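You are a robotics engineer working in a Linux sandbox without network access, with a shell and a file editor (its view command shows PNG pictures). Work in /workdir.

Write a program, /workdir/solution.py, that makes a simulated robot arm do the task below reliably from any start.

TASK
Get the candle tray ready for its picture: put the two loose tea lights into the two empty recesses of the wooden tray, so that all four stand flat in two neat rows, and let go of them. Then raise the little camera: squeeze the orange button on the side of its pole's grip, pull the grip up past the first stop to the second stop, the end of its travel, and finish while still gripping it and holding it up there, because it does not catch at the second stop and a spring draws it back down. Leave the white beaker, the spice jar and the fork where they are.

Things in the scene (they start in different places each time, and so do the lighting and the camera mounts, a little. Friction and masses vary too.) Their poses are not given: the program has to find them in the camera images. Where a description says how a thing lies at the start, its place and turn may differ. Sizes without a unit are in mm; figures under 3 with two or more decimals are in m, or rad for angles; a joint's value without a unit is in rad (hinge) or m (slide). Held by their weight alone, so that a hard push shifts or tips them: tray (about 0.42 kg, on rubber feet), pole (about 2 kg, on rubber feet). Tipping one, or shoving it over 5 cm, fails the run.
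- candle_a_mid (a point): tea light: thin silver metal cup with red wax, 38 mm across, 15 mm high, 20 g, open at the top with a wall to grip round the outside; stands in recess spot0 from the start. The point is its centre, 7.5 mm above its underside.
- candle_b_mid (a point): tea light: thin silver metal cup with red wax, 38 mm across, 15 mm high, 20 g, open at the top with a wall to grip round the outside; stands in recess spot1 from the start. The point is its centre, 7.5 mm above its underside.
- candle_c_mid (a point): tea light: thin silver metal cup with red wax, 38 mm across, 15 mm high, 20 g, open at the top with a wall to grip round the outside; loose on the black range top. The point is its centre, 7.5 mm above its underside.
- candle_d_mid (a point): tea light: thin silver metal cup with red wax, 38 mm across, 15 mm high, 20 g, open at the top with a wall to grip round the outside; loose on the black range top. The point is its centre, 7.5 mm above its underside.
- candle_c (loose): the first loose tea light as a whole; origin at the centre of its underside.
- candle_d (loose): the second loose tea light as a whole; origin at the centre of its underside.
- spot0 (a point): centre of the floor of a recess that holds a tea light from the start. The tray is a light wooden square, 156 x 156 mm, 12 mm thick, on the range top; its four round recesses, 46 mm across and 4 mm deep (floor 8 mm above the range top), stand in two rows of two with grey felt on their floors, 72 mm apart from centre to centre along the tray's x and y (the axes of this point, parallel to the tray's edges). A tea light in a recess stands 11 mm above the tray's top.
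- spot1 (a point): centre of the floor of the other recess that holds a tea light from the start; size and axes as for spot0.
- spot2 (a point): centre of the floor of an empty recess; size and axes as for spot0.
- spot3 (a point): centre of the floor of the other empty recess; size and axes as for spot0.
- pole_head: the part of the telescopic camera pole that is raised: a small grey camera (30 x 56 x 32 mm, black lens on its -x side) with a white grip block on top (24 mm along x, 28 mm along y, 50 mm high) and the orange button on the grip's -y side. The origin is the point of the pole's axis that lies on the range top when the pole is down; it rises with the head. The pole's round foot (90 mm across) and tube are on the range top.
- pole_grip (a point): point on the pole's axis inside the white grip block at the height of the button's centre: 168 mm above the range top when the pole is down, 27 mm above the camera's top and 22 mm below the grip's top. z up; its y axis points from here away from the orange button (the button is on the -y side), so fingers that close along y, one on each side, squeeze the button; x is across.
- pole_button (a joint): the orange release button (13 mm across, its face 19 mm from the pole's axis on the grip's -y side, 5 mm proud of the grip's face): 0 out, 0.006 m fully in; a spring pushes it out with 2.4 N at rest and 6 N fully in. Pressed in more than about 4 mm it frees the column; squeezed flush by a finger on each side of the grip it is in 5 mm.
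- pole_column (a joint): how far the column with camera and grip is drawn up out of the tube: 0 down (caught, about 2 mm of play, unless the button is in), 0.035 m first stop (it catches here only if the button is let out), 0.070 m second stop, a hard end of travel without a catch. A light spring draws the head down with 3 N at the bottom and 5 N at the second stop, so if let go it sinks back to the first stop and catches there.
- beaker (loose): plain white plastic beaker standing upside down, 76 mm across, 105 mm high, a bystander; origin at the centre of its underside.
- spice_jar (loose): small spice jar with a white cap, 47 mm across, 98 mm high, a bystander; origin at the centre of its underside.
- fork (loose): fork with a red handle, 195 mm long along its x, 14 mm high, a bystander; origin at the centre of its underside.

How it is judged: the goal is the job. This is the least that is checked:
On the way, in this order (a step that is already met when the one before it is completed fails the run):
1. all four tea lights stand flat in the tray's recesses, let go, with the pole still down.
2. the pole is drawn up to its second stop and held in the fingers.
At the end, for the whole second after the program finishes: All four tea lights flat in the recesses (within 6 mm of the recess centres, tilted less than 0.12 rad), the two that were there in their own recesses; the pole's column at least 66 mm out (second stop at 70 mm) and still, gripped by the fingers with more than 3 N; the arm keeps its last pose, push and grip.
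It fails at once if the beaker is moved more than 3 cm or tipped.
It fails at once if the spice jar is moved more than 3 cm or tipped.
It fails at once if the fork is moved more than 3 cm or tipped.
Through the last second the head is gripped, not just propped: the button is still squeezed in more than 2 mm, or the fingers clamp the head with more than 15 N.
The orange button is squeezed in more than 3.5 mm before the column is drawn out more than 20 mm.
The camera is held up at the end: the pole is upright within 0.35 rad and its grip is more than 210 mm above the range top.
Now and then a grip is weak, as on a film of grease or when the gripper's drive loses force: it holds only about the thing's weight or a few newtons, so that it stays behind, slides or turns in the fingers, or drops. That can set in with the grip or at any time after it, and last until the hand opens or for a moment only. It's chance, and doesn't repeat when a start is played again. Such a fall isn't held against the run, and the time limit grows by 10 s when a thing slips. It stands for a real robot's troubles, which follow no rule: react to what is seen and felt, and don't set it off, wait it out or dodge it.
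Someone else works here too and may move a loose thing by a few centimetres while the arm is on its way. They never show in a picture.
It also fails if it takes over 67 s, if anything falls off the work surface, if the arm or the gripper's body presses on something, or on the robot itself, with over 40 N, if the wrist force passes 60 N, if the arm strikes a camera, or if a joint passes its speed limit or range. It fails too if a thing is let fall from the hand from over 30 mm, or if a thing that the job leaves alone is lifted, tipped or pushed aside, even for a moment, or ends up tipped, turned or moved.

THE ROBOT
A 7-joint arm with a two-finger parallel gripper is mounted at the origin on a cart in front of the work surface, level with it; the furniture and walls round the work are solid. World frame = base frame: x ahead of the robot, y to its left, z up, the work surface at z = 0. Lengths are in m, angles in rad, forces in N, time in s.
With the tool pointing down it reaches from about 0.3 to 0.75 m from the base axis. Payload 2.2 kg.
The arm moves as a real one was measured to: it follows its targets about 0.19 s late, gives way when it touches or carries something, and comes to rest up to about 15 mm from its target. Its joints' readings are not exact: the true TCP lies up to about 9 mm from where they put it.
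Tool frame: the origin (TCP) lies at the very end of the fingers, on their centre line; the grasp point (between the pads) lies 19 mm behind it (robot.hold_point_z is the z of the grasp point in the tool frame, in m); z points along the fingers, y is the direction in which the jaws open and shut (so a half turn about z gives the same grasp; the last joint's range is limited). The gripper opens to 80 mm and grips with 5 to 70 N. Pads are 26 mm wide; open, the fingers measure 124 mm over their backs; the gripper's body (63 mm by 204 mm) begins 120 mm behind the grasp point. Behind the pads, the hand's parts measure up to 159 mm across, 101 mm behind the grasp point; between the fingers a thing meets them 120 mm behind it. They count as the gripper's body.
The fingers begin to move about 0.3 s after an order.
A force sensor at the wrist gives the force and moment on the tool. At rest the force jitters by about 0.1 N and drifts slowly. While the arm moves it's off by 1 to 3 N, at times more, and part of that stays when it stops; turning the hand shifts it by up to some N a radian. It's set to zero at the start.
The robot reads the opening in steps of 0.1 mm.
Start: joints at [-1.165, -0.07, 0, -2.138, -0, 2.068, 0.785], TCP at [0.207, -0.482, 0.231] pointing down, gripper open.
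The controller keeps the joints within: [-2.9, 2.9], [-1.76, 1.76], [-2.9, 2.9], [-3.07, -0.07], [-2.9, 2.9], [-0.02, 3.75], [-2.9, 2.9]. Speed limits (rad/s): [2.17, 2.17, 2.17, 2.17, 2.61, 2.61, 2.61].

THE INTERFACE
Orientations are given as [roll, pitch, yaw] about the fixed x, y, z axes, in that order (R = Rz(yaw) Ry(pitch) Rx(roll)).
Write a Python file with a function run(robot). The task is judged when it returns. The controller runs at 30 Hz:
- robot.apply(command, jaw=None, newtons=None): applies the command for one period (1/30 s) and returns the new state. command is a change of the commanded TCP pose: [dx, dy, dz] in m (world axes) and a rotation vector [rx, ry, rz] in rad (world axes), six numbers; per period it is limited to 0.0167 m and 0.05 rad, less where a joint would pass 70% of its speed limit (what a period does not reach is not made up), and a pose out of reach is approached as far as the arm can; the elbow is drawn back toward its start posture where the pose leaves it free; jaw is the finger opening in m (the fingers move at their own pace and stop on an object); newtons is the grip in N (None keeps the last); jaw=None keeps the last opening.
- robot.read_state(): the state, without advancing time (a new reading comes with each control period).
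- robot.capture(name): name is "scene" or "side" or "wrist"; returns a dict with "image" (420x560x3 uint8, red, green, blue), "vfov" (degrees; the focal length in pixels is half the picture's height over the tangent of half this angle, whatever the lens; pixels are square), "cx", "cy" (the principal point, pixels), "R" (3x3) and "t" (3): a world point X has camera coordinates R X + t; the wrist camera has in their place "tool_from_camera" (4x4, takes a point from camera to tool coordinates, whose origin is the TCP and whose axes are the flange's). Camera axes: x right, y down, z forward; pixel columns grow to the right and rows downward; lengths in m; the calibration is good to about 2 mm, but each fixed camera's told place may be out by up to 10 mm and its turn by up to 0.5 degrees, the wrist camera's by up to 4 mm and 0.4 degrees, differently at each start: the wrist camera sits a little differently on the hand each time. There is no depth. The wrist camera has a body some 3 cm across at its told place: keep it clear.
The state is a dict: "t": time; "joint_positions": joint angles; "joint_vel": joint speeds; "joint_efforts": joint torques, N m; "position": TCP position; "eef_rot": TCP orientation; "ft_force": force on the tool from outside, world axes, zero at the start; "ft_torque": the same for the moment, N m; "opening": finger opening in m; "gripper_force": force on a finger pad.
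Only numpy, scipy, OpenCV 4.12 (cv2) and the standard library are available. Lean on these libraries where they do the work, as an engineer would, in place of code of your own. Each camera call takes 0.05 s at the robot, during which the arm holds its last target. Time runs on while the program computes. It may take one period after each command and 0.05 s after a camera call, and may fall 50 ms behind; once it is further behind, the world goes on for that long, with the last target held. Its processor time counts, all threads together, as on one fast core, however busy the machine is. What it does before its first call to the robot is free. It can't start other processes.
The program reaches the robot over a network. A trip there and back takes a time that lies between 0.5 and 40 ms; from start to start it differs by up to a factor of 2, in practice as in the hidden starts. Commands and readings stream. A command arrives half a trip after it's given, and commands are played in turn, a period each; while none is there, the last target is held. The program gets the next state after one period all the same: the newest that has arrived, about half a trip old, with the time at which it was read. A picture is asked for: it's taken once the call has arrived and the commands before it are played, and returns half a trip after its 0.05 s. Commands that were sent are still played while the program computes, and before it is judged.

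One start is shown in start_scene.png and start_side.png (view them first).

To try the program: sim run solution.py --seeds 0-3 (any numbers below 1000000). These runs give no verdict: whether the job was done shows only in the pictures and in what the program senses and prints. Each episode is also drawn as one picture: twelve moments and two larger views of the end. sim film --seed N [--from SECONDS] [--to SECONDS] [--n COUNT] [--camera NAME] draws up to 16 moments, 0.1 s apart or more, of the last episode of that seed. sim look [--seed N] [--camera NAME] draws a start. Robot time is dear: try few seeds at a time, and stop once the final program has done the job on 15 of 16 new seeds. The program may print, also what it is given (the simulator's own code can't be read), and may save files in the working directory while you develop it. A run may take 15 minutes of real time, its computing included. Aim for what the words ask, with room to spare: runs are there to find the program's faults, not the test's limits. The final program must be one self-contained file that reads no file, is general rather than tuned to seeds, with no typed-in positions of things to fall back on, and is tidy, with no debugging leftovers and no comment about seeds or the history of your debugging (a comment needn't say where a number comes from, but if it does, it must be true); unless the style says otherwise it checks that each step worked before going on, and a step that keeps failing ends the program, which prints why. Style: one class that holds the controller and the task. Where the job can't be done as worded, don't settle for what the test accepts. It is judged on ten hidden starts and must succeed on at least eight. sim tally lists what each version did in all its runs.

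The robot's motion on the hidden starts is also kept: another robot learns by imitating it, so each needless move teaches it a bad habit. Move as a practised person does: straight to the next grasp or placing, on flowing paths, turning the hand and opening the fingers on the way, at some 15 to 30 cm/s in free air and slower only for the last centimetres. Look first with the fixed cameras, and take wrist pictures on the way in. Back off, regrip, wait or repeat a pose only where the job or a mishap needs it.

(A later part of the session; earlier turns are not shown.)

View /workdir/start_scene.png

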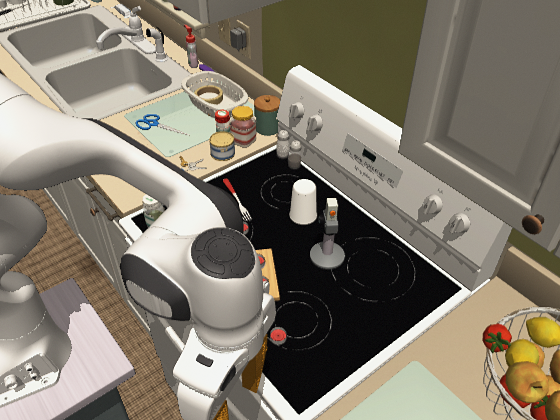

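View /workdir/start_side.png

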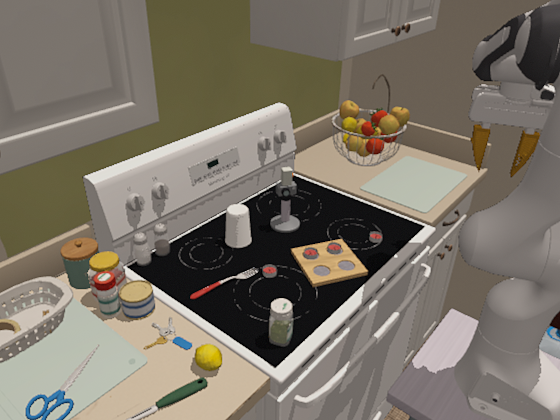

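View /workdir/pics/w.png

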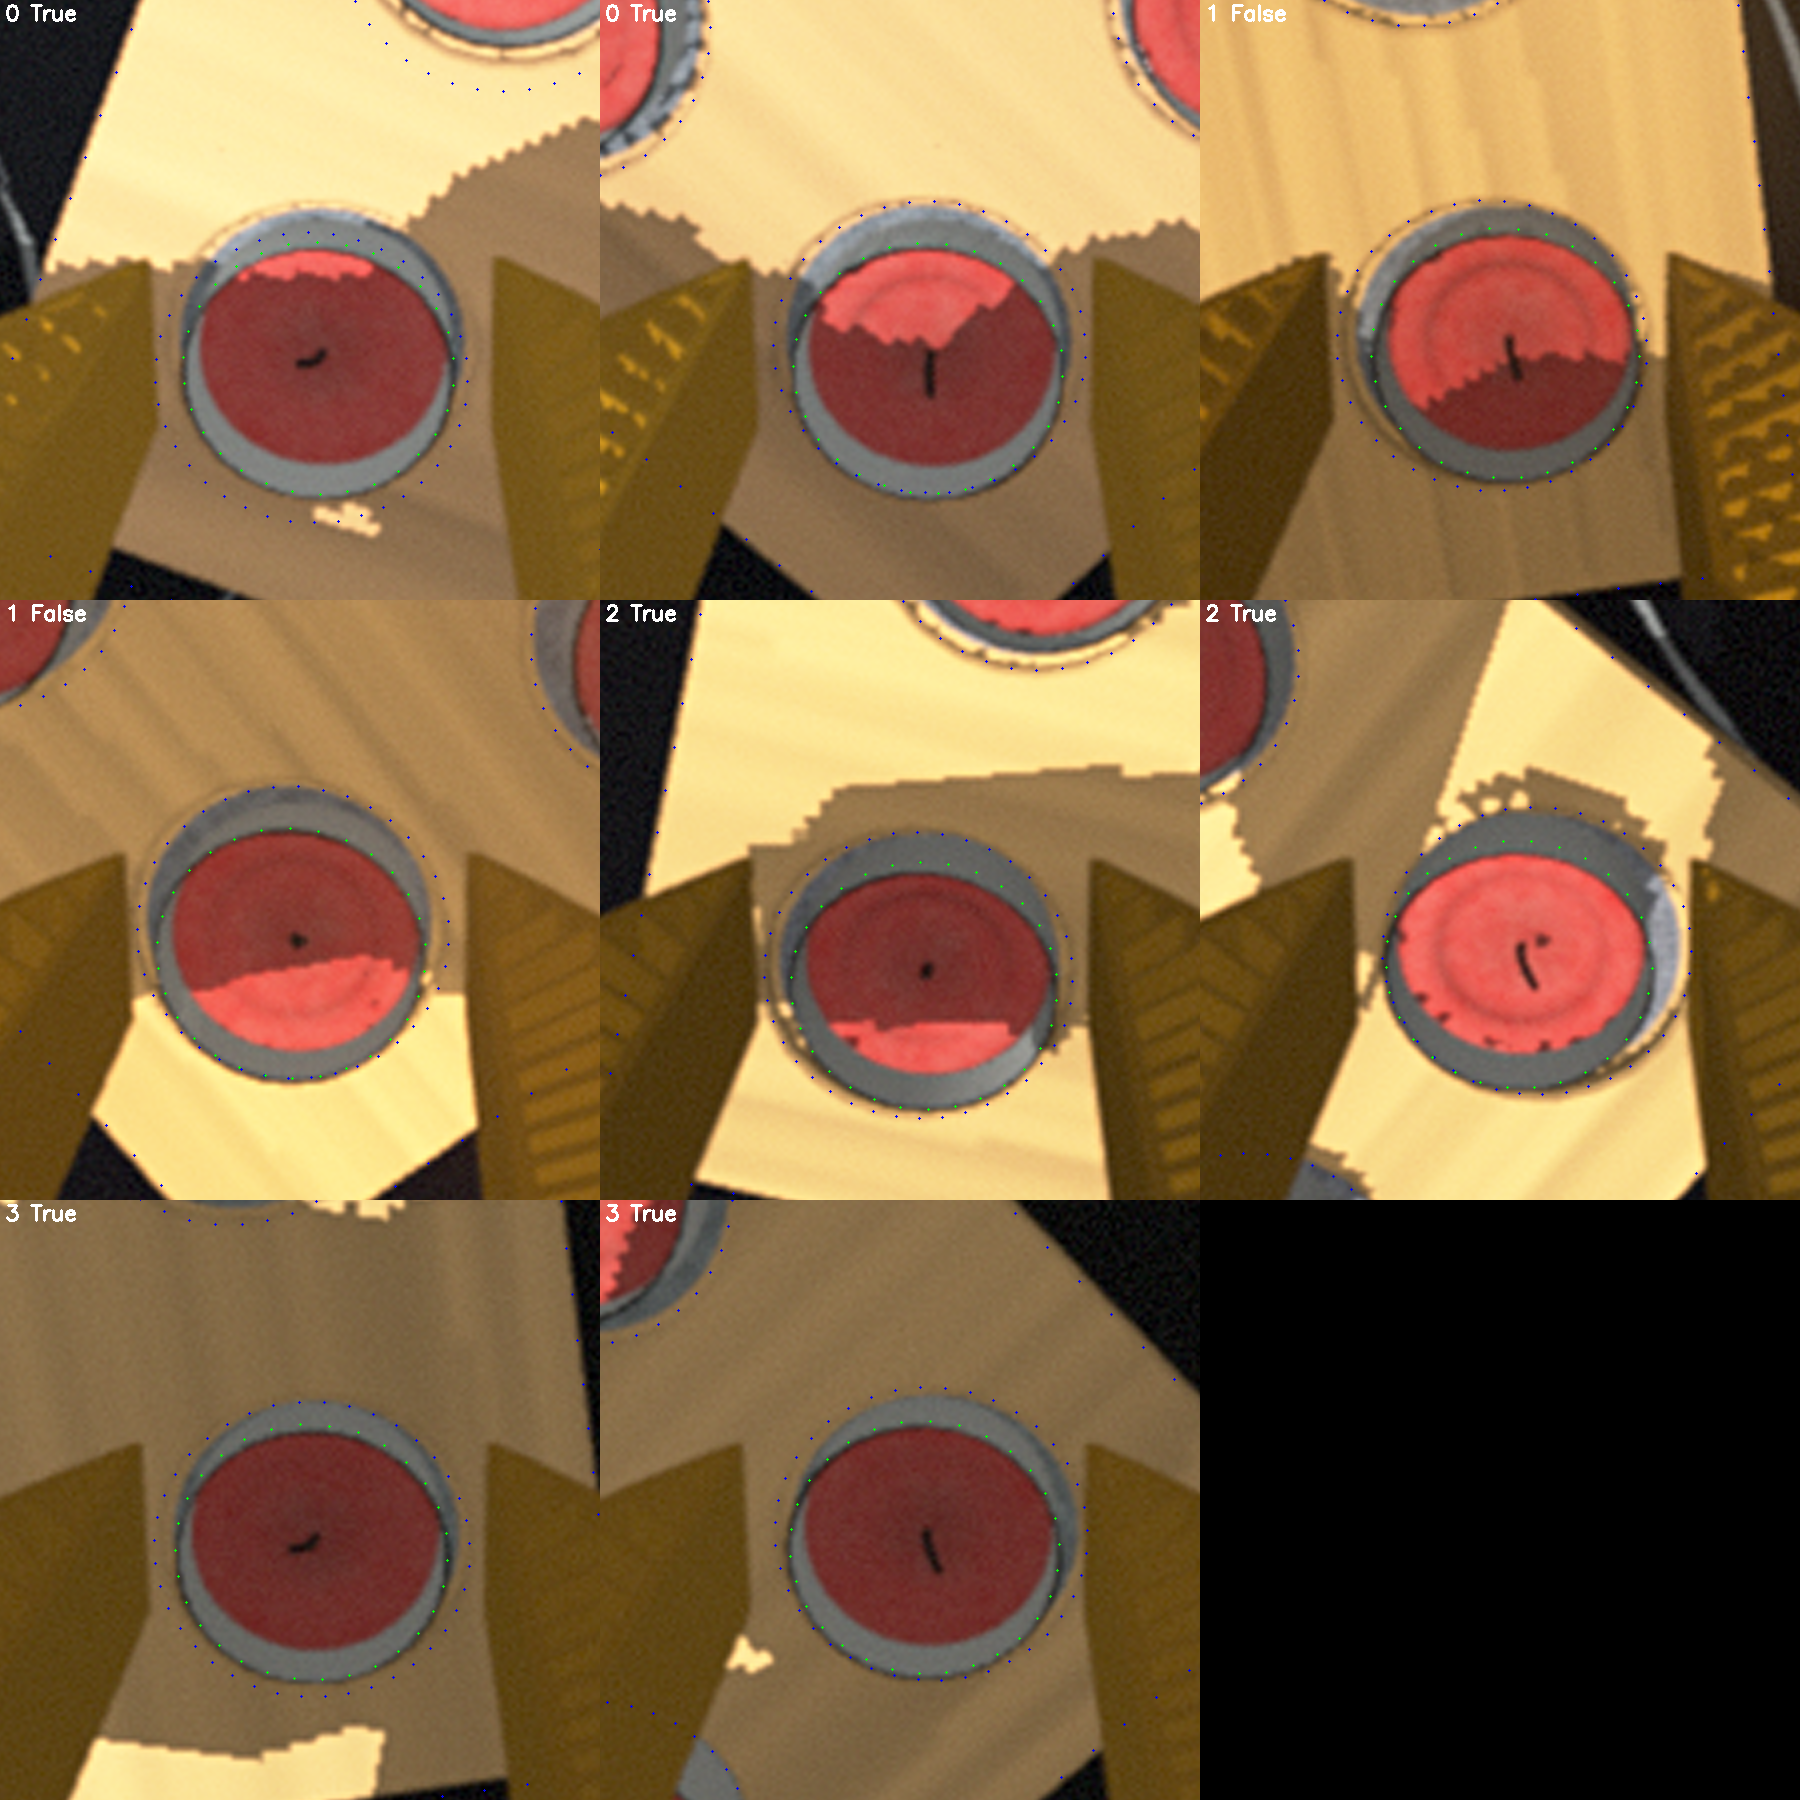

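```bash
cd /workdir; cat > dev/an6.py <<'E'
from rel import *
from scipy.optimize import least_squares
tiles=[];t2=[]
for seed,D in runs():
    ev=D['ev']
    for i,e in enumerate(ev):
        if e['name']=='track_candle' and e['r'] and e['x'][2]<.008 and e['pos'][2]<.07 and e['pos'][2]>.022:
            T,v=replay(D,e);p=e['x'];cam=v.centre-p[:3]
            w=T.feature(v,'wax');c=T.project(v,p[:3]+[0,0,.01]);a=np.linspace(0,2*np.pi,60,endpoint=False);d=np.c_[np.cos(a),np.sin(a)];r=np.arange(8,40,.1)
            pr=T.sample(v,'wax',c+r[None,:,None]*d[:,None]);rr=np.array([r[np.nonzero(x>.5)[0][-1]] for x in pr]);px=c+rr[:,None]*d
            n=T.on_plane(v,px,p[2]+.015)[:,:2]-p[:2];u=cam[:2]/np.linalg.norm(cam[:2]);cs=n@u/np.linalg.norm(n,axis=1)
            near=cs>.35;far=cs<-.2
            f=least_squares(lambda x:np.linalg.norm(T.on_plane(v,px[far],p[2]+x[1])[:,:2]-p[:2],axis=1)-x[0],[.018,.005],x_scale=.001,loss='soft_l1',f_scale=3e-4)
            print(seed,'%.1f'%e['t'],'near r %.2f sd %.2f'%(np.linalg.norm(n[near],axis=1).mean()*1e3,np.linalg.norm(n[near],axis=1).std()*1e3),'far r,z',f.x*1e3,'cupz %.1f'%(p[2]*1e3))
            if e['pos'][2]<.04:
                x,y=c.astype(int);t2.append(cv2.resize(v.image[y-40:y+40,x-40:x+40,::-1],(400,400),interpolation=cv2.INTER_CUBIC))
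        if e['name']=='place' and len(tiles)<12:
            for x in [x for x in ev[:i] if x['name']=='track_tray'][-2:]:
                T,v=replay(D,x);im=v.image[...,::-1].copy();W=cv2.cvtColor((np.nan_to_num(T.feature(v,'wood'))*255).astype(np.uint8),8)
                cam=T.placed([0,0,0,-T.tray.pose[3]],[v.centre-T.tray.pose[:3]])[0]
                for q in T.project(v,T.placed(T.tray.pose,T.tray_edges(cam)[0])): cv2.circle(W,tuple(np.round(q).astype(int).tolist()),1,(0,0,255),-1)
                tiles+=[im,W]
sheet(tiles,4);sheet(t2,4,'pics/w2.png')
E
python3 dev/an6.py
```

View /workdir/pics/w.png

View /workdir/pics/w2.png

```text
0 4.2 near r 18.45 sd 0.14 far r,z [17.361   6.7047] cupz 1.7
0 4.5 near r 18.35 sd 0.14 far r,z [17.4799  6.4277] cupz 2.4
0 11.4 near r 18.59 sd 0.17 far r,z [17.4797  6.4748] cupz 3.0
0 11.8 near r 18.50 sd 0.17 far r,z [17.4781  6.4562] cupz 2.5
1 2.8 near r 19.96 sd 3.34 far r,z [18.3044  5.507 ] cupz 2.3
1 3.1 near r 19.10 sd 1.63 far r,z [18.1723  5.1896] cupz 2.7
1 11.8 near r 18.23 sd 0.14 far r,z [17.6764  6.1917] cupz 2.1
1 12.1 near r 18.32 sd 0.14 far r,z [17.962   5.4582] cupz 1.9
2 3.9 near r 18.35 sd 0.21 far r,z [17.9247  6.5899] cupz 1.7
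2 4.2 near r 18.21 sd 0.17 far r,z [17.2002  8.2455] cupz 1.8
2 11.8 near r 18.86 sd 0.13 far r,z [17.8337  7.3513] cupz 2.0
2 12.0 near r 18.85 sd 0.13 far r,z [17.7329  7.5076] cupz 2.6
3 2.7 near r 18.14 sd 0.16 far r,z [17.257   7.0225] cupz 3.2
3 3.1 near r 18.23 sd 0.16 far r,z [17.5745  6.2943] cupz 2.7
3 11.1 near r 18.15 sd 0.12 far r,z [17.4219  6.4959] cupz 2.1
3 11.4 near r 18.26 sd 0.13 far r,z [17.6032  6.1196] cupz 2.1
```

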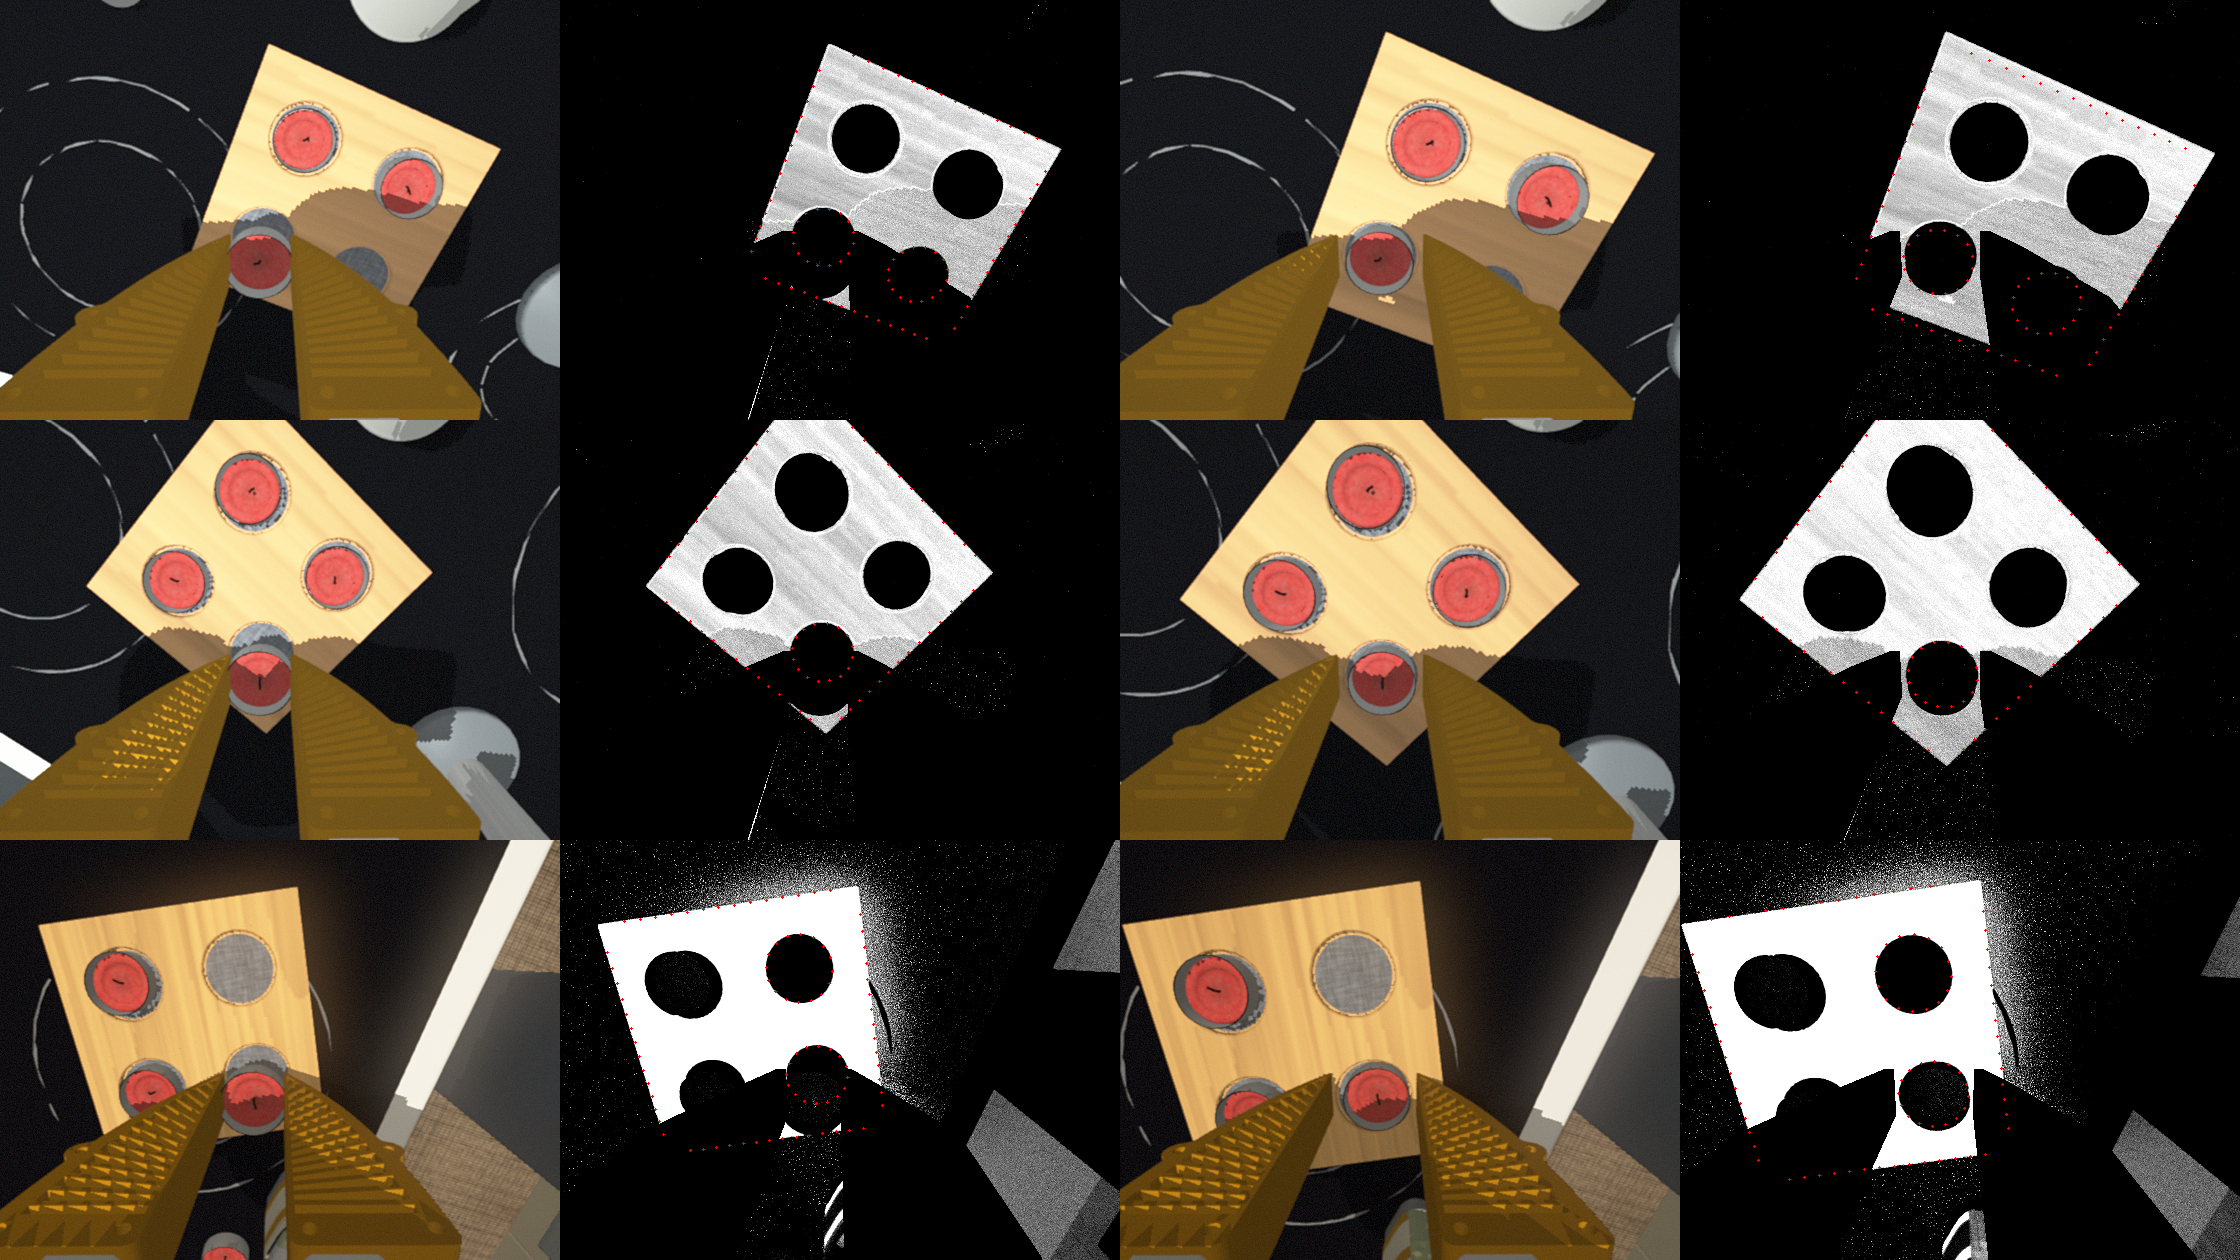

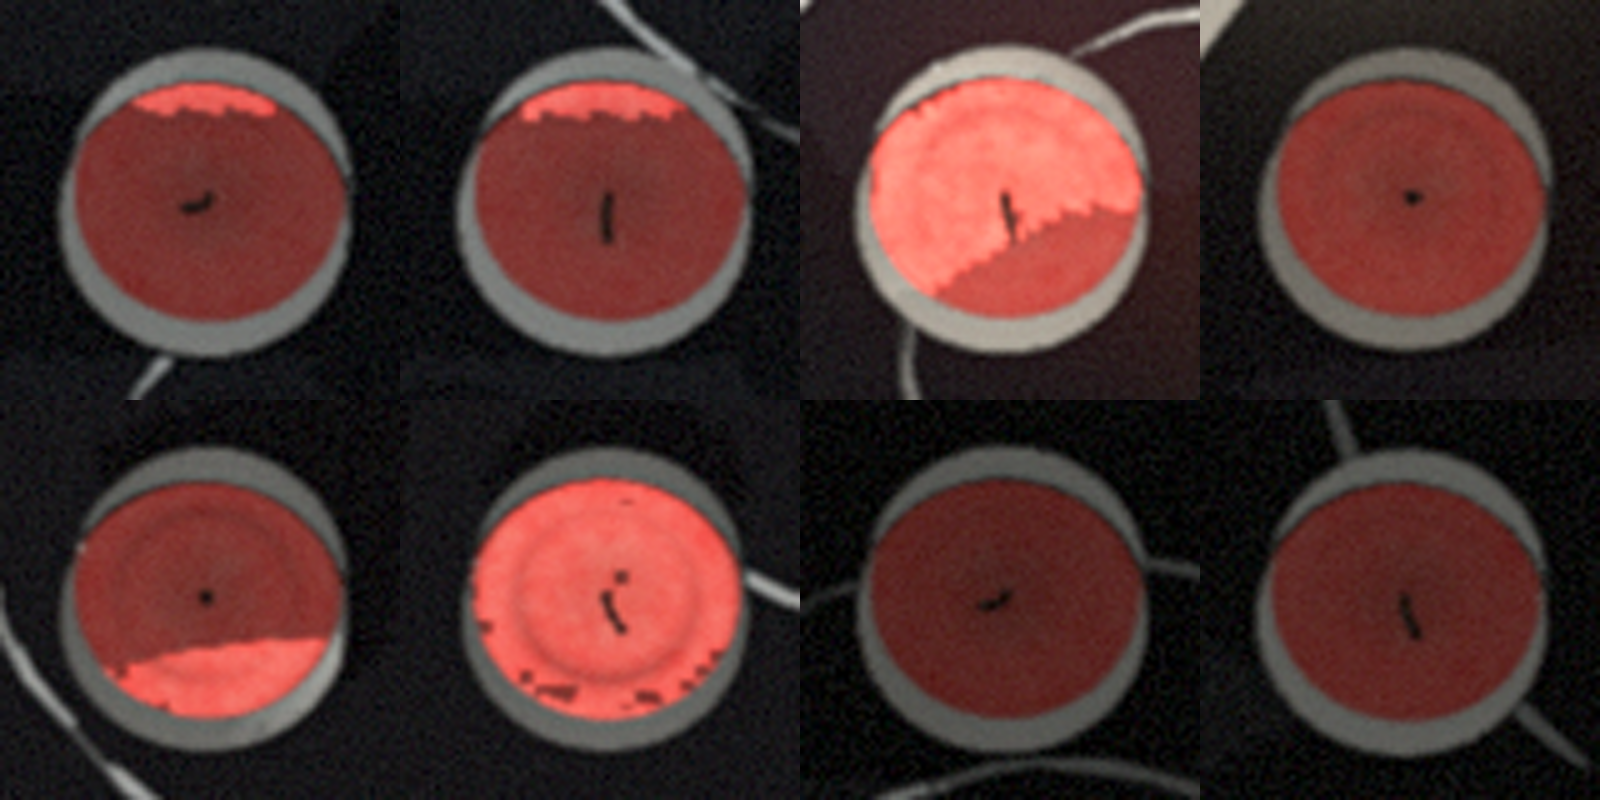

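```bash
cd /workdir; python3 dev/show.py db22df1f | grep -v -e fit_wax -e track_pole | sed -n 12,60p; python3 dev/show.py db22df1f 7.6 9.8 2; echo; python3 dev/show.py db22df1f 15.4 17.4 2;echo;  python3 dev/show.py db22df1f 19.0 22.4 3
```

```text
 4.22- 4.22 pic 7 track_candle  [508.1 110.5  32.6] True [505.9 109.3   1.8   0. ]
 0.00- 4.79 pic 7 approach      [508.6 110.1   9.2] None 
 4.79- 5.53 pic 7 close_hand    [507.6 107.8   3.3] 34.74999999999999 
 0.00- 5.53 pic 7 pick          [507.6 107.8   3.3] None 
 5.53- 5.53 pic 7 plan_path     [507.6 107.8   3.3] len 0.33 top 0.09 end [590.9 -84.8  13.   -6.8] 
 6.34- 6.34 pic 8 held_candle   [519.5  62.7  89.8] [-4.1 -0.4  4.9] 
 6.34- 6.34 pic 8 track_tray    [519.5  62.7  89.8] True [ 605.9 -153.4    7.8   68.9]
 6.83- 6.83 pic 9 held_candle   [554.8 -51.3 108.9] [-4.1 -0.4  4.9] 
 6.83- 6.83 pic 9 track_tray    [554.8 -51.3 108.9] True [ 607.1 -155.4    7.3   68.9]
 7.14- 7.14 pic10 held_candle   [577.3 -95.4  92.5] [-4.1 -0.3  4.9] 
 7.14- 7.14 pic10 track_tray    [577.3 -95.4  92.5] True [ 607.  -153.     4.8   69. ]
 7.42- 7.42 pic11 held_candle   [ 584.6 -105.4   64.4] [-3.8 -0.4  4.9] 
 7.42- 7.42 pic11 track_tray    [ 584.6 -105.4   64.4] True [ 606.2 -151.9    5.    69.1]
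 7.74- 7.74 pic12 held_candle   [ 588.5 -105.8   44.1] [-3.7 -0.3  4.9] 
 7.74- 7.74 pic12 track_tray    [ 588.5 -105.8   44.1] True [ 606.2 -151.5    5.3   69.1]
 5.53- 8.71 pic12 approach      [ 590.8 -106.5   16.3] None 
 8.71- 9.21 pic12 open_hand     [ 591.4 -105.4   16.6] None 
 9.29- 9.29 pic13 track_tray    [ 591.3 -105.3   16.5] True [ 605.8 -150.6    5.4   69.1]
 9.29- 9.29 pic13 track_candle  [ 591.3 -105.3   16.5] True [ 588.7 -106.2   14.4    0. ]
 5.53- 9.29 pic13 place         [ 591.3 -105.3   16.5] None 
 9.29- 9.29 pic13 plan_path     [ 591.3 -105.3   16.5] len 0.41 top 0.12 end [572.4 166.2  12.8 -86.8] 
10.37-10.37 pic14 track_candle  [579.2   9.6 110.8] False 
11.07-11.07 pic15 track_candle  [567.1 123.2 123.6] True [578.1 170.4   7.8   0. ]
11.45-11.45 pic16 track_candle  [567.1 159.8  83.7] True [577.8 173.4   1.4   0. ]
11.76-11.76 pic17 track_candle  [575.2 166.4  51.4] True [577.  174.1   2.    0. ]
12.00-12.00 pic18 track_candle  [577.1 173.   34. ] True [576.6 174.2   2.6   0. ]
 9.29-12.57 pic18 approach      [578.6 176.1  10.3] None 
12.57-13.30 pic18 close_hand    [577.2 175.4   5.1] 34.611 
 9.29-13.30 pic18 pick          [577.2 175.4   5.1] None 
13.30-13.30 pic18 plan_path     [577.2 175.4   5.1] len 0.45 top 0.10 end [ 559.4 -171.4   18.4  -71.8] 
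14.57-14.57 pic19 held_candle   [568.2 -17.2  96.7] [-0.3  0.1  5. ] 
14.57-14.57 pic19 track_tray    [568.2 -17.2  96.7] True [ 605.7 -151.     7.1   69.1]
14.93-14.93 pic20 held_candle   [560.  -89.4 100.8] [-0.4  0.1  5. ] 
14.93-14.93 pic20 track_tray    [560.  -89.4 100.8] True [ 606.  -154.3    6.3   69.2]
15.34-15.34 pic21 held_candle   [ 554.8 -154.8   91.1] [-0.2  0.1  5. ] 
15.34-15.34 pic21 track_tray    [ 554.8 -154.8   91.1] True [ 606.4 -154.1    4.1   69.1]
15.66-15.66 pic22 held_candle   [ 553.8 -175.7   64.3] [-0. -0.  5.] 
15.66-15.66 pic22 track_tray    [ 553.8 -175.7   64.3] True [ 607.4 -152.     3.1   69.2]
15.97-15.97 pic23 held_candle   [ 559.  -175.1   42.3] [-0.  -0.1  5. ] 
15.97-15.97 pic23 track_tray    [ 559.  -175.1   42.3] True [ 607.2 -151.6    3.4   69.2]
13.30-16.54 pic23 approach      [ 563.3 -174.1   18.5] None 
16.54-17.04 pic23 open_hand     [ 563.4 -174.1   16.2] None 
17.12-17.12 pic24 track_tray    [ 563.3 -174.3   16.1] True [ 606.7 -151.3    4.3   69.3]
17.12-17.12 pic24 track_candle  [ 563.3 -174.3   16.1] True [ 563.1 -174.6   13.3    0. ]
13.30-17.12 pic24 place         [ 563.3 -174.3   16.1] None 
17.12-17.12 pic24 plan_path     [ 563.3 -174.3   16.1] len 0.44 top 0.26 end [ 547.9 -349.4  158.8  -60. ] 
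17.12-21.45 pic29 approach      [ 547.9 -359.2  157.2] None 
21.45-22.28 pic29 close_hand    [ 548.7 -360.1  152.7] 26.271 
17.12-22.28 pic29 grasp_pole    [ 548.7 -360.1  152.7] None 
 7.62 ref [ 589.8 -106.9   37.8   -6.8] pos [ 586.7 -105.8   50.5] miss [  4.   -1.7   0.2  -1.4 -23.3  -2.7] bias [3.1 0.9 3.8] F [ 0.1 -0.1  0. ] 34.7 15.0
 7.78 ref [ 589.6 -106.7   33.7   -6.8] pos [ 589.  -105.8   42.2] miss [  3.   -1.7   2.1  -2.  -21.9  -2.7] bias [3.6 0.4 4. ] F [-0.2  0.6 -0.4] 34.7 15.0
 7.84 ref [ 589.5 -106.5   30.1   -6.8] pos [ 589.6 -106.    38.5] miss [  0.5  -1.1  -0.   -2.7 -16.2  -2.6] bias [3.7 0.1 4. ] F [-0.8 -0.9 -1. ] 34.7 15.0
 7.91 ref [ 589.4 -106.3   26.9   -6.8] pos [ 589.8 -106.2   35.6] miss [  0.1  -0.8  -1.1  -2.9 -15.6  -2.5] bias [3.7 0.  3.9] F [-0.6 -0.2 -0.1] 34.7 15.0
 7.97 ref [ 589.3 -106.2   24.1   -6.8] pos [ 590.5 -106.4   33.1] miss [ -0.5  -0.5   0.3  -3.  -14.2  -2.3] bias [ 3.6 -0.   3.9] F [-0.3 -0.1  0.3] 34.7 15.0
 8.04 ref [ 589.3 -106.1   21.5   -6.8] pos [ 591.2 -106.6   30.7] miss [ -1.3  -0.2   1.1  -2.9 -12.   -2. ] bias [ 3.2 -0.1  4. ] F [-0.1  0.6  0.2] 34.7 15.0
 8.11 ref [ 589.2 -106.    19.8   -6.8] pos [ 592.  -106.8   28.2] miss [-2.1  0.2  0.  -2.8 -9.6 -1.7] bias [ 2.6 -0.   4. ] F [0.6 0.1 0.9] 34.7 15.0
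 8.18 ref [ 589.2 -106.    19.8   -6.8] pos [ 592.6 -106.9   25.6] miss [-2.9  0.5 -0.5 -2.8 -7.6 -1.3] bias [1.7 0.1 4. ] F [-0.1 -0.3  0. ] 34.7 15.0
 8.24 ref [ 589.2 -105.9   19.8   -6.8] pos [ 593.  -107.    23.1] miss [-3.5  0.8 -0.7 -2.8 -5.9 -1.1] bias [0.7 0.4 3.9] F [-0.1  0.3 -0.4] 34.7 15.0
 8.31 ref [ 589.2 -105.9   19.8   -6.8] pos [ 593.1 -107.    21. ] miss [-3.8  0.9 -0.9 -2.8 -4.8 -0.9] bias [-0.4  0.7  3.8] F [ 0.   0.5 -0.7] 34.7 15.0
 8.38 ref [ 589.2 -105.9   19.8   -6.8] pos [ 592.8 -107.    19.7] miss [-3.7  1.  -0.5 -2.8 -4.  -0.7] bias [-1.5  1.   3.7] F [-0.2  0.1 -0.5] 34.7 15.0
 8.44 ref [ 589.2 -105.8   19.8   -6.8] pos [ 592.3 -106.9   18.9] miss [-3.3  1.   0.5 -2.8 -3.3 -0.5] bias [-2.5  1.3  3.7] F [ 0.5 -0.5 -0.3] 34.7 15.0
 8.51 ref [ 589.2 -105.8   19.8   -6.8] pos [ 591.9 -106.8   18.2] miss [-2.9  0.9  1.3 -2.7 -2.6 -0.5] bias [-3.3  1.7  3.9] F [-0.  -0.2 -0.3] 34.7 15.0
 8.57 ref [ 589.2 -105.8   19.8   -6.8] pos [ 591.4 -106.7   17.5] miss [-2.5  0.9  2.  -2.7 -2.  -0.5] bias [-3.8  1.9  4.1] F [ 0.2 -0.1 -0.6] 34.7 15.0
 8.64 ref [ 589.2 -105.8   19.1   -6.8] pos [ 590.9 -106.5   16.8] miss [-2.   0.8  2.7 -2.7 -1.6 -0.6] bias [-4.1  2.1  4.4] F [ 0.4 -0.6 -0.2] 34.7 15.0
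 8.71 ref [ 589.1 -105.8   18.2   -6.8] pos [ 590.8 -106.5   16.3] miss [-1.6  0.7  3.3 -2.6 -1.2 -0.6] bias [-4.3  2.2  4.9] F [ 0.3 -0.1  0.2] 34.7 15.4
 8.78 ref [ 589.1 -105.8   18.2   -6.8] pos [ 590.9 -106.5   16.2] miss [-1.7  0.7  3.6 -2.4  0.2 -0.6] bias [-4.4  2.3  5.1] F [ 0.1 -0.2  1.1] 34.7 15.5
 8.84 ref [ 589.1 -105.8   18.2   -6.8] pos [ 590.9 -106.5   16.1] miss [-1.8  0.7  3.7 -2.3  0.8 -0.6] bias [-4.4  2.3  5.1] F [-0.1 -0.1  1.6] 34.7 15.7
 8.91 ref [ 589.1 -105.8   18.2   -6.8] pos [ 591.  -106.5   16. ] miss [-1.8  0.7  2.7 -2.2  1.2 -0.6] bias [-4.4  2.3  5.1] F [-0.1  0.1  1.4] 34.7 15.8
 8.97 ref [ 589.1 -105.8   18.2   -6.8] pos [ 591.  -106.5   16.1] miss [-1.8  0.7  2.1 -2.2  1.3 -0.6] bias [-4.4  2.3  5.1] F [ 0.  -0.2  1.6] 34.7 15.8
 9.04 ref [ 589.1 -105.8   18.2   -6.8] pos [ 591.  -106.5   16.1] miss [-1.8  0.7  2.1 -2.2  1.3 -0.6] bias [-4.4  2.3  5.1] F [ 0.1 -0.1  1.4] 34.9 12.5
 9.11 ref [ 589.1 -105.8   18.2   -6.8] pos [ 591.  -106.2   16.1] miss [-1.8  0.7  2.1 -2.4  1.3 -0.4] bias [-4.4  2.3  5.1] F [-0.2  1.5  2.1] 38.8 1.1
 9.18 ref [ 589.1 -105.8   18.2   -6.8] pos [ 591.3 -105.6   16.4] miss [-2.   0.1  1.9 -3.3  1.8  0.2] bias [-4.4  2.3  5.1] F [0.2 1.  1.2] 44.8 0.7
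 9.32 ref [ 589.1 -105.8   19.    -6.8] pos [ 591.3 -105.3   16.5] miss [-2.3 -0.4  1.6 -3.7  2.3  0. ] bias [-4.4  2.3  5.1] F [0.4 0.8 1.4] 51.7 0.8
 9.39 ref [ 589.1 -105.8   22.9   -6.8] pos [ 591.4 -105.2   16.5] miss [-2.2 -0.6  1.7 -3.8  2.4  0. ] bias [-5.2  2.1  5.3] F [0.4 1.  1.6] 51.8 0.8
 9.46 ref [ 589.1 -105.8   29.9   -6.8] pos [ 591.3 -105.2   16.6] miss [-2.2 -0.6  1.7 -3.9  2.4  0.1] bias [-5.9  2.   5.6] F [0.6 0.6 1. ] 52.0 0.4
 9.53 ref [ 589.1 -105.8   40.    -6.8] pos [ 590.7 -105.3   17.6] miss [-2.  -0.6  1.7 -3.8  2.7  0.2] bias [-6.6  1.8  5.7] F [ 0.3 -0.5 -1.1] 52.0 0.0
 9.59 ref [ 589.  -103.3   52.4   -7.2] pos [ 589.1 -105.5   20.5] miss [-0.8 -0.4  0.9 -3.2  3.5  0.7] bias [-6.7  1.7  5.8] F [-0.1 -0.6 -1.6] 52.0 0.0
 9.66 ref [588.5 -95.8  64.   -8.6] pos [ 588.4 -106.    26.7] miss [ 0.6 -0.1  0.9 -1.8  7.3  1.2] bias [-6.6  1.6  5.8] F [ 0.9 -0.4 -1.1] 52.0 0.0
 9.72 ref [587.7 -82.9  74.6 -11.3] pos [ 587.9 -106.1   36. ] miss [ 1.   0.3  0.8  0.1 13.7  1.5] bias [-6.4  1.7  5.8] F [ 0.4 -1.2 -1.4] 52.0 0.0
 9.79 ref [586.7 -66.5  83.4 -15.6] pos [ 587.4 -104.8   47.8] miss [ 1.5  0.2  0.8  1.3 17.   1.1] bias [-6.2  1.7  5.8] F [-0.3 -2.  -0.8] 52.0 0.0

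15.41 ref [ 559.9 -170.9   68.   -71.8] pos [ 554.3 -162.9   84.8] miss [ 5.9  2.9 -3.   7.6  3.  -1.9] bias [-1.  -1.1  4.7] F [ 0.1 -1.2  0.4] 34.6 15.2
15.47 ref [ 559.9 -173.3   60.9  -71.8] pos [ 553.5 -168.8   78.8] miss [ 6.3  2.5 -2.8  5.1 -4.4 -1.8] bias [ 0.3 -0.7  4.5] F [-0.9 -1.6  0.4] 34.6 15.2
15.54 ref [ 559.9 -174.5   54.3  -71.8] pos [ 552.9 -172.3   73.6] miss [  6.9   3.4  -1.9   3.2 -11.2  -1.7] bias [ 1.8 -0.1  4.3] F [-0.6 -0.6 -0.5] 34.6 15.2
15.69 ref [ 560.  -174.8   48.3  -71.8] pos [ 554.4 -176.2   61.5] miss [  7.1   4.8   1.2   1.4 -16.3  -2.1] bias [3.3 1.1 4.4] F [0.2 0.2 0.4] 34.6 15.2
15.76 ref [ 560.1 -174.5   42.8  -71.8] pos [ 555.2 -176.8   56. ] miss [  5.    2.7  -0.8   0.8 -18.6  -2.6] bias [4.1 1.5 4.3] F [0.2 0.8 0.1] 34.6 15.2
15.82 ref [ 560.3 -174.1   37.9  -71.8] pos [ 556.  -176.8   51.5] miss [  4.3   2.2  -2.1   1.1 -20.1  -2.8] bias [4.8 1.8 4.1] F [-0.   0.   0.3] 34.6 15.2
15.89 ref [ 560.5 -173.8   33.5  -71.8] pos [ 557.3 -176.3   47.5] miss [  3.3   1.9   0.2   1.5 -19.7  -3.2] bias [5.3 2.1 4.1] F [ 0.4 -0.1  0.3] 34.6 15.2
16.04 ref [ 560.6 -173.6   29.6  -71.8] pos [ 560.  -174.3   38.2] miss [  0.6   0.4   0.3   1.6 -14.3  -5. ] bias [5.5 2.2 4.1] F [ 0.2 -0.4 -0.1] 34.6 15.2
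16.11 ref [ 560.6 -173.3   26.3  -71.8] pos [ 560.4 -173.7   34.7] miss [  0.1  -0.   -0.5   1.4 -13.2  -5.7] bias [5.5 2.2 4.1] F [-0.8 -0.  -0.4] 34.6 15.2
16.18 ref [ 560.6 -173.1   23.3  -71.8] pos [ 560.9 -173.5   31.9] miss [ -0.1  -0.2  -0.2   1.2 -12.8  -5.9] bias [5.5 2.2 4. ] F [-0.4 -0.1 -0.4] 34.6 15.2
16.24 ref [ 560.6 -173.    20.6  -71.8] pos [ 561.5 -173.5   29.5] miss [ -0.7  -0.2   1.2   1.2 -11.2  -5.8] bias [5.3 2.1 4.1] F [ 0.4 -0.4  0. ] 34.6 15.2
16.31 ref [ 560.6 -172.9   18.2  -71.8] pos [ 562.2 -173.5   27. ] miss [-1.3 -0.   0.7  1.  -9.2 -5.4] bias [5.  2.1 4.3] F [0.2 0.2 0.6] 34.6 15.2
16.38 ref [ 560.7 -172.8   16.5  -71.8] pos [ 562.7 -173.6   24.4] miss [-1.8  0.3 -0.1  0.9 -7.3 -4.9] bias [4.4 2.1 4.3] F [ 0.3 -0.3 -0.2] 34.6 15.2
16.44 ref [ 560.7 -172.7   16.5  -71.8] pos [ 563.1 -173.8   21.9] miss [-2.3  0.6 -0.5  0.7 -5.7 -4.4] bias [3.7 2.3 4.2] F [ 0.   0.1 -0.5] 34.6 15.2
16.51 ref [ 560.7 -172.7   16.5  -71.8] pos [ 563.3 -174.    19.5] miss [-2.6  1.  -0.6  0.5 -4.5 -3.9] bias [2.8 2.6 4.1] F [ 0.3 -0.5  0. ] 34.6 15.2
16.57 ref [ 560.7 -172.7   16.5  -71.8] pos [ 563.4 -174.1   17.6] miss [-2.7  1.2 -0.7  0.2 -3.8 -3.4] bias [1.9 3.  4. ] F [ 0.1 -0.4 -0.3] 34.6 15.2
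16.64 ref [ 560.7 -172.7   16.5  -71.8] pos [ 563.4 -174.1   16.6] miss [-2.8  1.4 -0.5 -0.4 -3.3 -3. ] bias [1.9 3.  4. ] F [-0.3 -0.   0.9] 34.6 15.1
16.71 ref [ 560.7 -172.7   16.5  -71.8] pos [ 563.5 -174.1   16.4] miss [-2.8  1.4  0.  -1.  -2.6 -2.7] bias [1.9 3.  4. ] F [-0.8 -0.   1.6] 34.6 15.2
16.77 ref [ 560.7 -172.7   16.5  -71.8] pos [ 563.5 -174.1   16.4] miss [-2.8  1.4  0.1 -1.7 -2.3 -2.3] bias [1.9 3.  4. ] F [-0.9 -0.1  1.7] 34.6 15.3
16.84 ref [ 560.7 -172.7   16.5  -71.8] pos [ 563.5 -174.    16.3] miss [-2.8  1.4  0.1 -2.4 -2.1 -2. ] bias [1.9 3.  4. ] F [-1.  -0.2  1.9] 34.6 15.3
16.91 ref [ 560.7 -172.7   16.5  -71.8] pos [ 563.5 -174.    16.3] miss [-2.8  1.4  0.1 -3.1 -1.8 -1.6] bias [1.9 3.  4. ] F [-0.4 -0.3  1.4] 36.3 1.8
16.98 ref [ 560.7 -172.7   16.5  -71.8] pos [ 563.4 -174.    16.2] miss [-2.7  1.3  0.2 -3.9 -1.8 -1.3] bias [1.9 3.  4. ] F [-1.  -0.5  1.9] 41.6 0.9
17.04 ref [ 560.7 -172.7   16.5  -71.8] pos [ 563.4 -174.1   16.2] miss [-2.7  1.4  0.3 -4.5 -1.6 -0.8] bias [1.9 3.  4. ] F [-1.1 -0.5  2.3] 47.8 1.1
17.19 ref [ 560.7 -172.7   18.8  -71.8] pos [ 563.3 -174.3   16.1] miss [-2.6  1.6  0.3 -5.9 -1.2  0.4] bias [1.5 3.2 4.1] F [-1.4 -0.5  2.7] 51.8 1.3
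17.26 ref [ 560.7 -172.7   24.2  -71.8] pos [ 563.3 -174.3   16.1] miss [-2.6  1.6  0.4 -6.4 -1.   0.8] bias [0.7 3.8 4.1] F [-1.4 -0.3  2.9] 52.0 1.4
17.32 ref [ 560.7 -172.7   32.8  -71.8] pos [ 563.4 -174.2   16.4] miss [-2.7  1.6  0.5 -6.7 -0.8  0.9] bias [-0.2  4.3  4.2] F [-0.2 -0.2  0.6] 52.0 0.4
17.39 ref [ 560.7 -172.7   44.5  -71.8] pos [ 563.  -173.7   17.8] miss [-2.7  1.4  0.2 -6.9  0.1  0.8] bias [-1.1  4.8  4.2] F [ 0.3  0.  -0.8] 52.0 0.0

19.02 ref [ 546.9 -355.5  228.   -62.9] pos [ 543.2 -335.1  253.1] miss [ 7.1  4.1 -2.3 13.2  2.2  7.2] bias [ 0.7 -3.1  3.6] F [-0.3  0.4 -0.3] 60.0 0.0
19.12 ref [ 546.5 -359.4  214.5  -63.6] pos [ 543.9 -346.7  241.4] miss [ 4.2  1.4  0.3 12.7 -7.9  0.9] bias [ 1.1 -2.7  3.6] F [ 1.2 -1.1  1. ] 60.0 0.0
19.30 ref [ 546.4 -360.4  202.3  -64. ] pos [ 542.5 -360.6  216.2] miss [  4.3   2.1   4.    5.1 -29.  -10.2] bias [ 2.1 -2.3  3.7] F [ 0.4 -1.1 -0.6] 60.0 0.0
19.40 ref [ 546.5 -360.3  191.3  -64. ] pos [ 542.6 -363.7  205.5] miss [  4.2   3.2   3.4   1.6 -34.5 -14.5] bias [ 3.8 -0.9  4.1] F [-0.4 -0.2 -0.8] 60.0 0.0
19.57 ref [ 546.6 -359.8  190.1  -63.9] pos [ 547.4 -365.7  194.1] miss [ -0.3   5.2   3.9   1.3 -29.1 -15.5] bias [4.3 1.  4.8] F [ 0.3 -0.2 -0.9] 60.0 0.0
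19.68 ref [ 546.8 -359.4  189.2  -63.7] pos [ 548.7 -365.8  190.2] miss [ -1.8   5.6   0.    1.3 -26.7 -15.7] bias [3.6 3.  4.9] F [ 0.1 -0.6 -0.4] 60.0 0.0
19.77 ref [ 546.9 -359.   188.6  -63.6] pos [ 550.2 -364.9  188.4] miss [ -3.1   5.1   1.7   1.6 -22.9 -15.5] bias [2.2 4.9 5.2] F [ 0.1 -0.3  0.4] 60.0 0.0
19.88 ref [ 546.9 -358.8  188.2  -63.5] pos [ 551.9 -363.7  186.7] miss [ -4.7   4.5   2.3   2.2 -18.2 -14. ] bias [0.5 6.8 5.6] F [-0.2  0.2  0.1] 60.0 0.0
19.98 ref [ 547.  -358.6  188.   -63.4] pos [ 552.6 -362.1  184.9] miss [ -5.7   3.5   3.4   2.4 -14.2 -12.9] bias [-1.5  8.   6.2] F [ 0.1 -0.5  0.1] 60.0 0.0
20.07 ref [ 547.  -358.6  184.6  -63.4] pos [ 551.8 -360.5  184. ] miss [ -5.3   2.1   4.3   1.9 -10.9 -11.9] bias [-3.5  8.5  7. ] F [ 0.2 -0.3 -0.1] 60.0 0.0
20.18 ref [ 547.  -358.5  176.8  -63.4] pos [ 550.1 -359.3  183.9] miss [ -3.7   0.9   4.2   1.2  -7.9 -10.3] bias [-4.8  8.7  7.8] F [ 0.3 -0.  -0. ] 60.0 0.0
20.35 ref [ 547.  -358.6  170.5  -63.6] pos [ 546.6 -358.3  179.8] miss [-0.3 -0.   1.6  0.9 -1.1 -6. ] bias [-5.2  8.8  8.4] F [ 0.1 -0.6  0.1] 60.0 0.0
20.45 ref [ 547.1 -358.7  165.5  -64.1] pos [ 544.9 -357.9  175.2] miss [ 1.7 -0.5 -1.4  0.  -0.4 -4.1] bias [-4.7  8.6  8.3] F [-0.  -0.1  0.3] 60.0 0.0
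20.55 ref [ 547.1 -358.8  161.3  -64.5] pos [ 543.9 -357.3  171.2] miss [ 2.8 -1.   0.3 -0.8  0.2 -3.2] bias [-3.4  8.2  8.2] F [-0.  -0.2 -0.2] 60.0 0.0
20.65 ref [ 547.1 -358.9  158.7  -64.7] pos [ 543.3 -356.5  167.6] miss [ 3.6 -1.8 -0.6 -1.1  1.2 -4.2] bias [-1.9  7.5  8.2] F [-0.1  0.5  0.1] 60.0 0.0
20.75 ref [ 547.1 -359.   158.9  -64.9] pos [ 543.1 -355.7  164.9] miss [ 4.  -2.8 -2.2 -1.5  2.2 -5.4] bias [-0.2  6.2  7.8] F [-0.1  0.5  0.1] 60.0 0.0
20.85 ref [ 547.2 -359.   159.   -65. ] pos [ 543.5 -355.3  163.3] miss [ 3.8 -3.5 -4.2 -2.   2.7 -5.3] bias [1.5 4.7 7.1] F [-0.  -0.2  0. ] 60.0 0.0
20.95 ref [ 547.2 -359.   159.1  -65.1] pos [ 543.9 -355.2  162.5] miss [ 3.4 -3.7 -4.  -2.5  3.3 -4.3] bias [3.  3.  6.3] F [ 0.2 -0.2  0.2] 60.0 0.0
21.05 ref [ 547.2 -359.   159.1  -65.1] pos [ 544.  -355.4  161.7] miss [ 3.1 -3.7 -3.  -3.   3.8 -2.9] bias [4.3 1.4 5.6] F [0.  0.4 0.5] 60.0 0.0
21.15 ref [ 547.2 -359.   159.2  -65.1] pos [ 544.3 -356.   161. ] miss [ 3.  -3.3 -2.1 -3.6  4.1 -1.4] bias [ 5.7 -0.1  5.1] F [-0.4 -0.1 -0. ] 60.0 0.0
21.25 ref [ 547.2 -359.   156.1  -65.2] pos [ 545.3 -357.1  160.4] miss [ 2.3 -2.3 -1.5 -3.8  4.5 -0.1] bias [ 6.6 -0.9  4.8] F [-0.4  0.3 -0.1] 60.0 0.0
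21.35 ref [ 547.2 -359.   154.4  -65.2] pos [ 546.7 -358.4  159.5] miss [ 0.9 -1.  -0.8 -3.6  5.5  1. ] bias [ 6.9 -1.2  4.6] F [-0.2  0.1  0.5] 60.0 0.0
21.45 ref [ 547.2 -359.   154.5  -65.2] pos [ 547.9 -359.2  157.2] miss [-0.4  0.  -0.2 -4.1  5.4  1.8] bias [ 6.9 -1.2  4.6] F [-0.4 -0.4  0.2] 60.0 0.0
21.55 ref [ 547.2 -359.   154.5  -65.2] pos [ 548.7 -359.5  154.6] miss [-1.3  0.4 -0.6 -5.1  4.4  2.3] bias [ 6.4 -1.1  4.4] F [ 0.2 -0.1 -0.1] 60.0 0.0
21.65 ref [ 547.2 -359.   154.5  -65.2] pos [ 549.2 -359.3  153.1] miss [-1.9  0.3  1.  -6.3  3.4  2.6] bias [ 5.5 -0.9  4.5] F [-0.4 -0.3  0.1] 60.0 0.0
21.75 ref [ 547.2 -359.   154.5  -65.2] pos [ 549.4 -359.   152.8] miss [-2.2  0.1  1.7 -7.1  3.2  2.8] bias [ 4.5 -0.8  4.8] F [-0.2 -0.1  0.2] 60.0 0.0
21.85 ref [ 547.2 -359.   154.5  -65.2] pos [ 549.5 -358.9  152.8] miss [-2.3 -0.1  1.7 -7.5  3.6  2.9] bias [ 3.3 -0.9  5.2] F [ 0.  -0.3  0.3] 56.0 0.0
21.95 ref [ 547.2 -359.   154.5  -65.2] pos [ 549.5 -359.   152.8] miss [-2.4 -0.1  1.7 -7.9  3.9  3.1] bias [ 2.9 -0.9  5.3] F [ 0.1 -0.2  0. ] 46.7 0.0
22.05 ref [ 547.2 -359.   154.5  -65.2] pos [ 549.3 -359.3  152.8] miss [-2.3  0.1  1.7 -8.3  4.1  3.5] bias [ 2.9 -0.9  5.3] F [-2.  -1.   0.5] 36.8 1.4
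22.15 ref [ 547.2 -359.   154.5  -65.2] pos [ 548.3 -360.8  152.7] miss [-1.4  1.4  1.7 -8.3  4.1  6. ] bias [ 2.9 -0.9  5.3] F [-0.5  1.9  1.8] 27.0 22.9
22.25 ref [ 547.2 -359.   154.5  -65.2] pos [ 548.7 -360.1  152.7] miss [-1.6  1.   1.7 -8.9  4.4  4.8] bias [ 2.9 -0.9  5.3] F [-1.7  0.6  0.6] 26.3 40.0
22.35 ref [ 547.2 -359.   156.8  -65.2] pos [ 548.7 -360.1  152.7] miss [-1.6  1.1  1.7 -8.5  4.1  4.5] bias [ 2.7 -0.7  5.3] F [-1.9  0.6  0.9] 26.3 40.0
```

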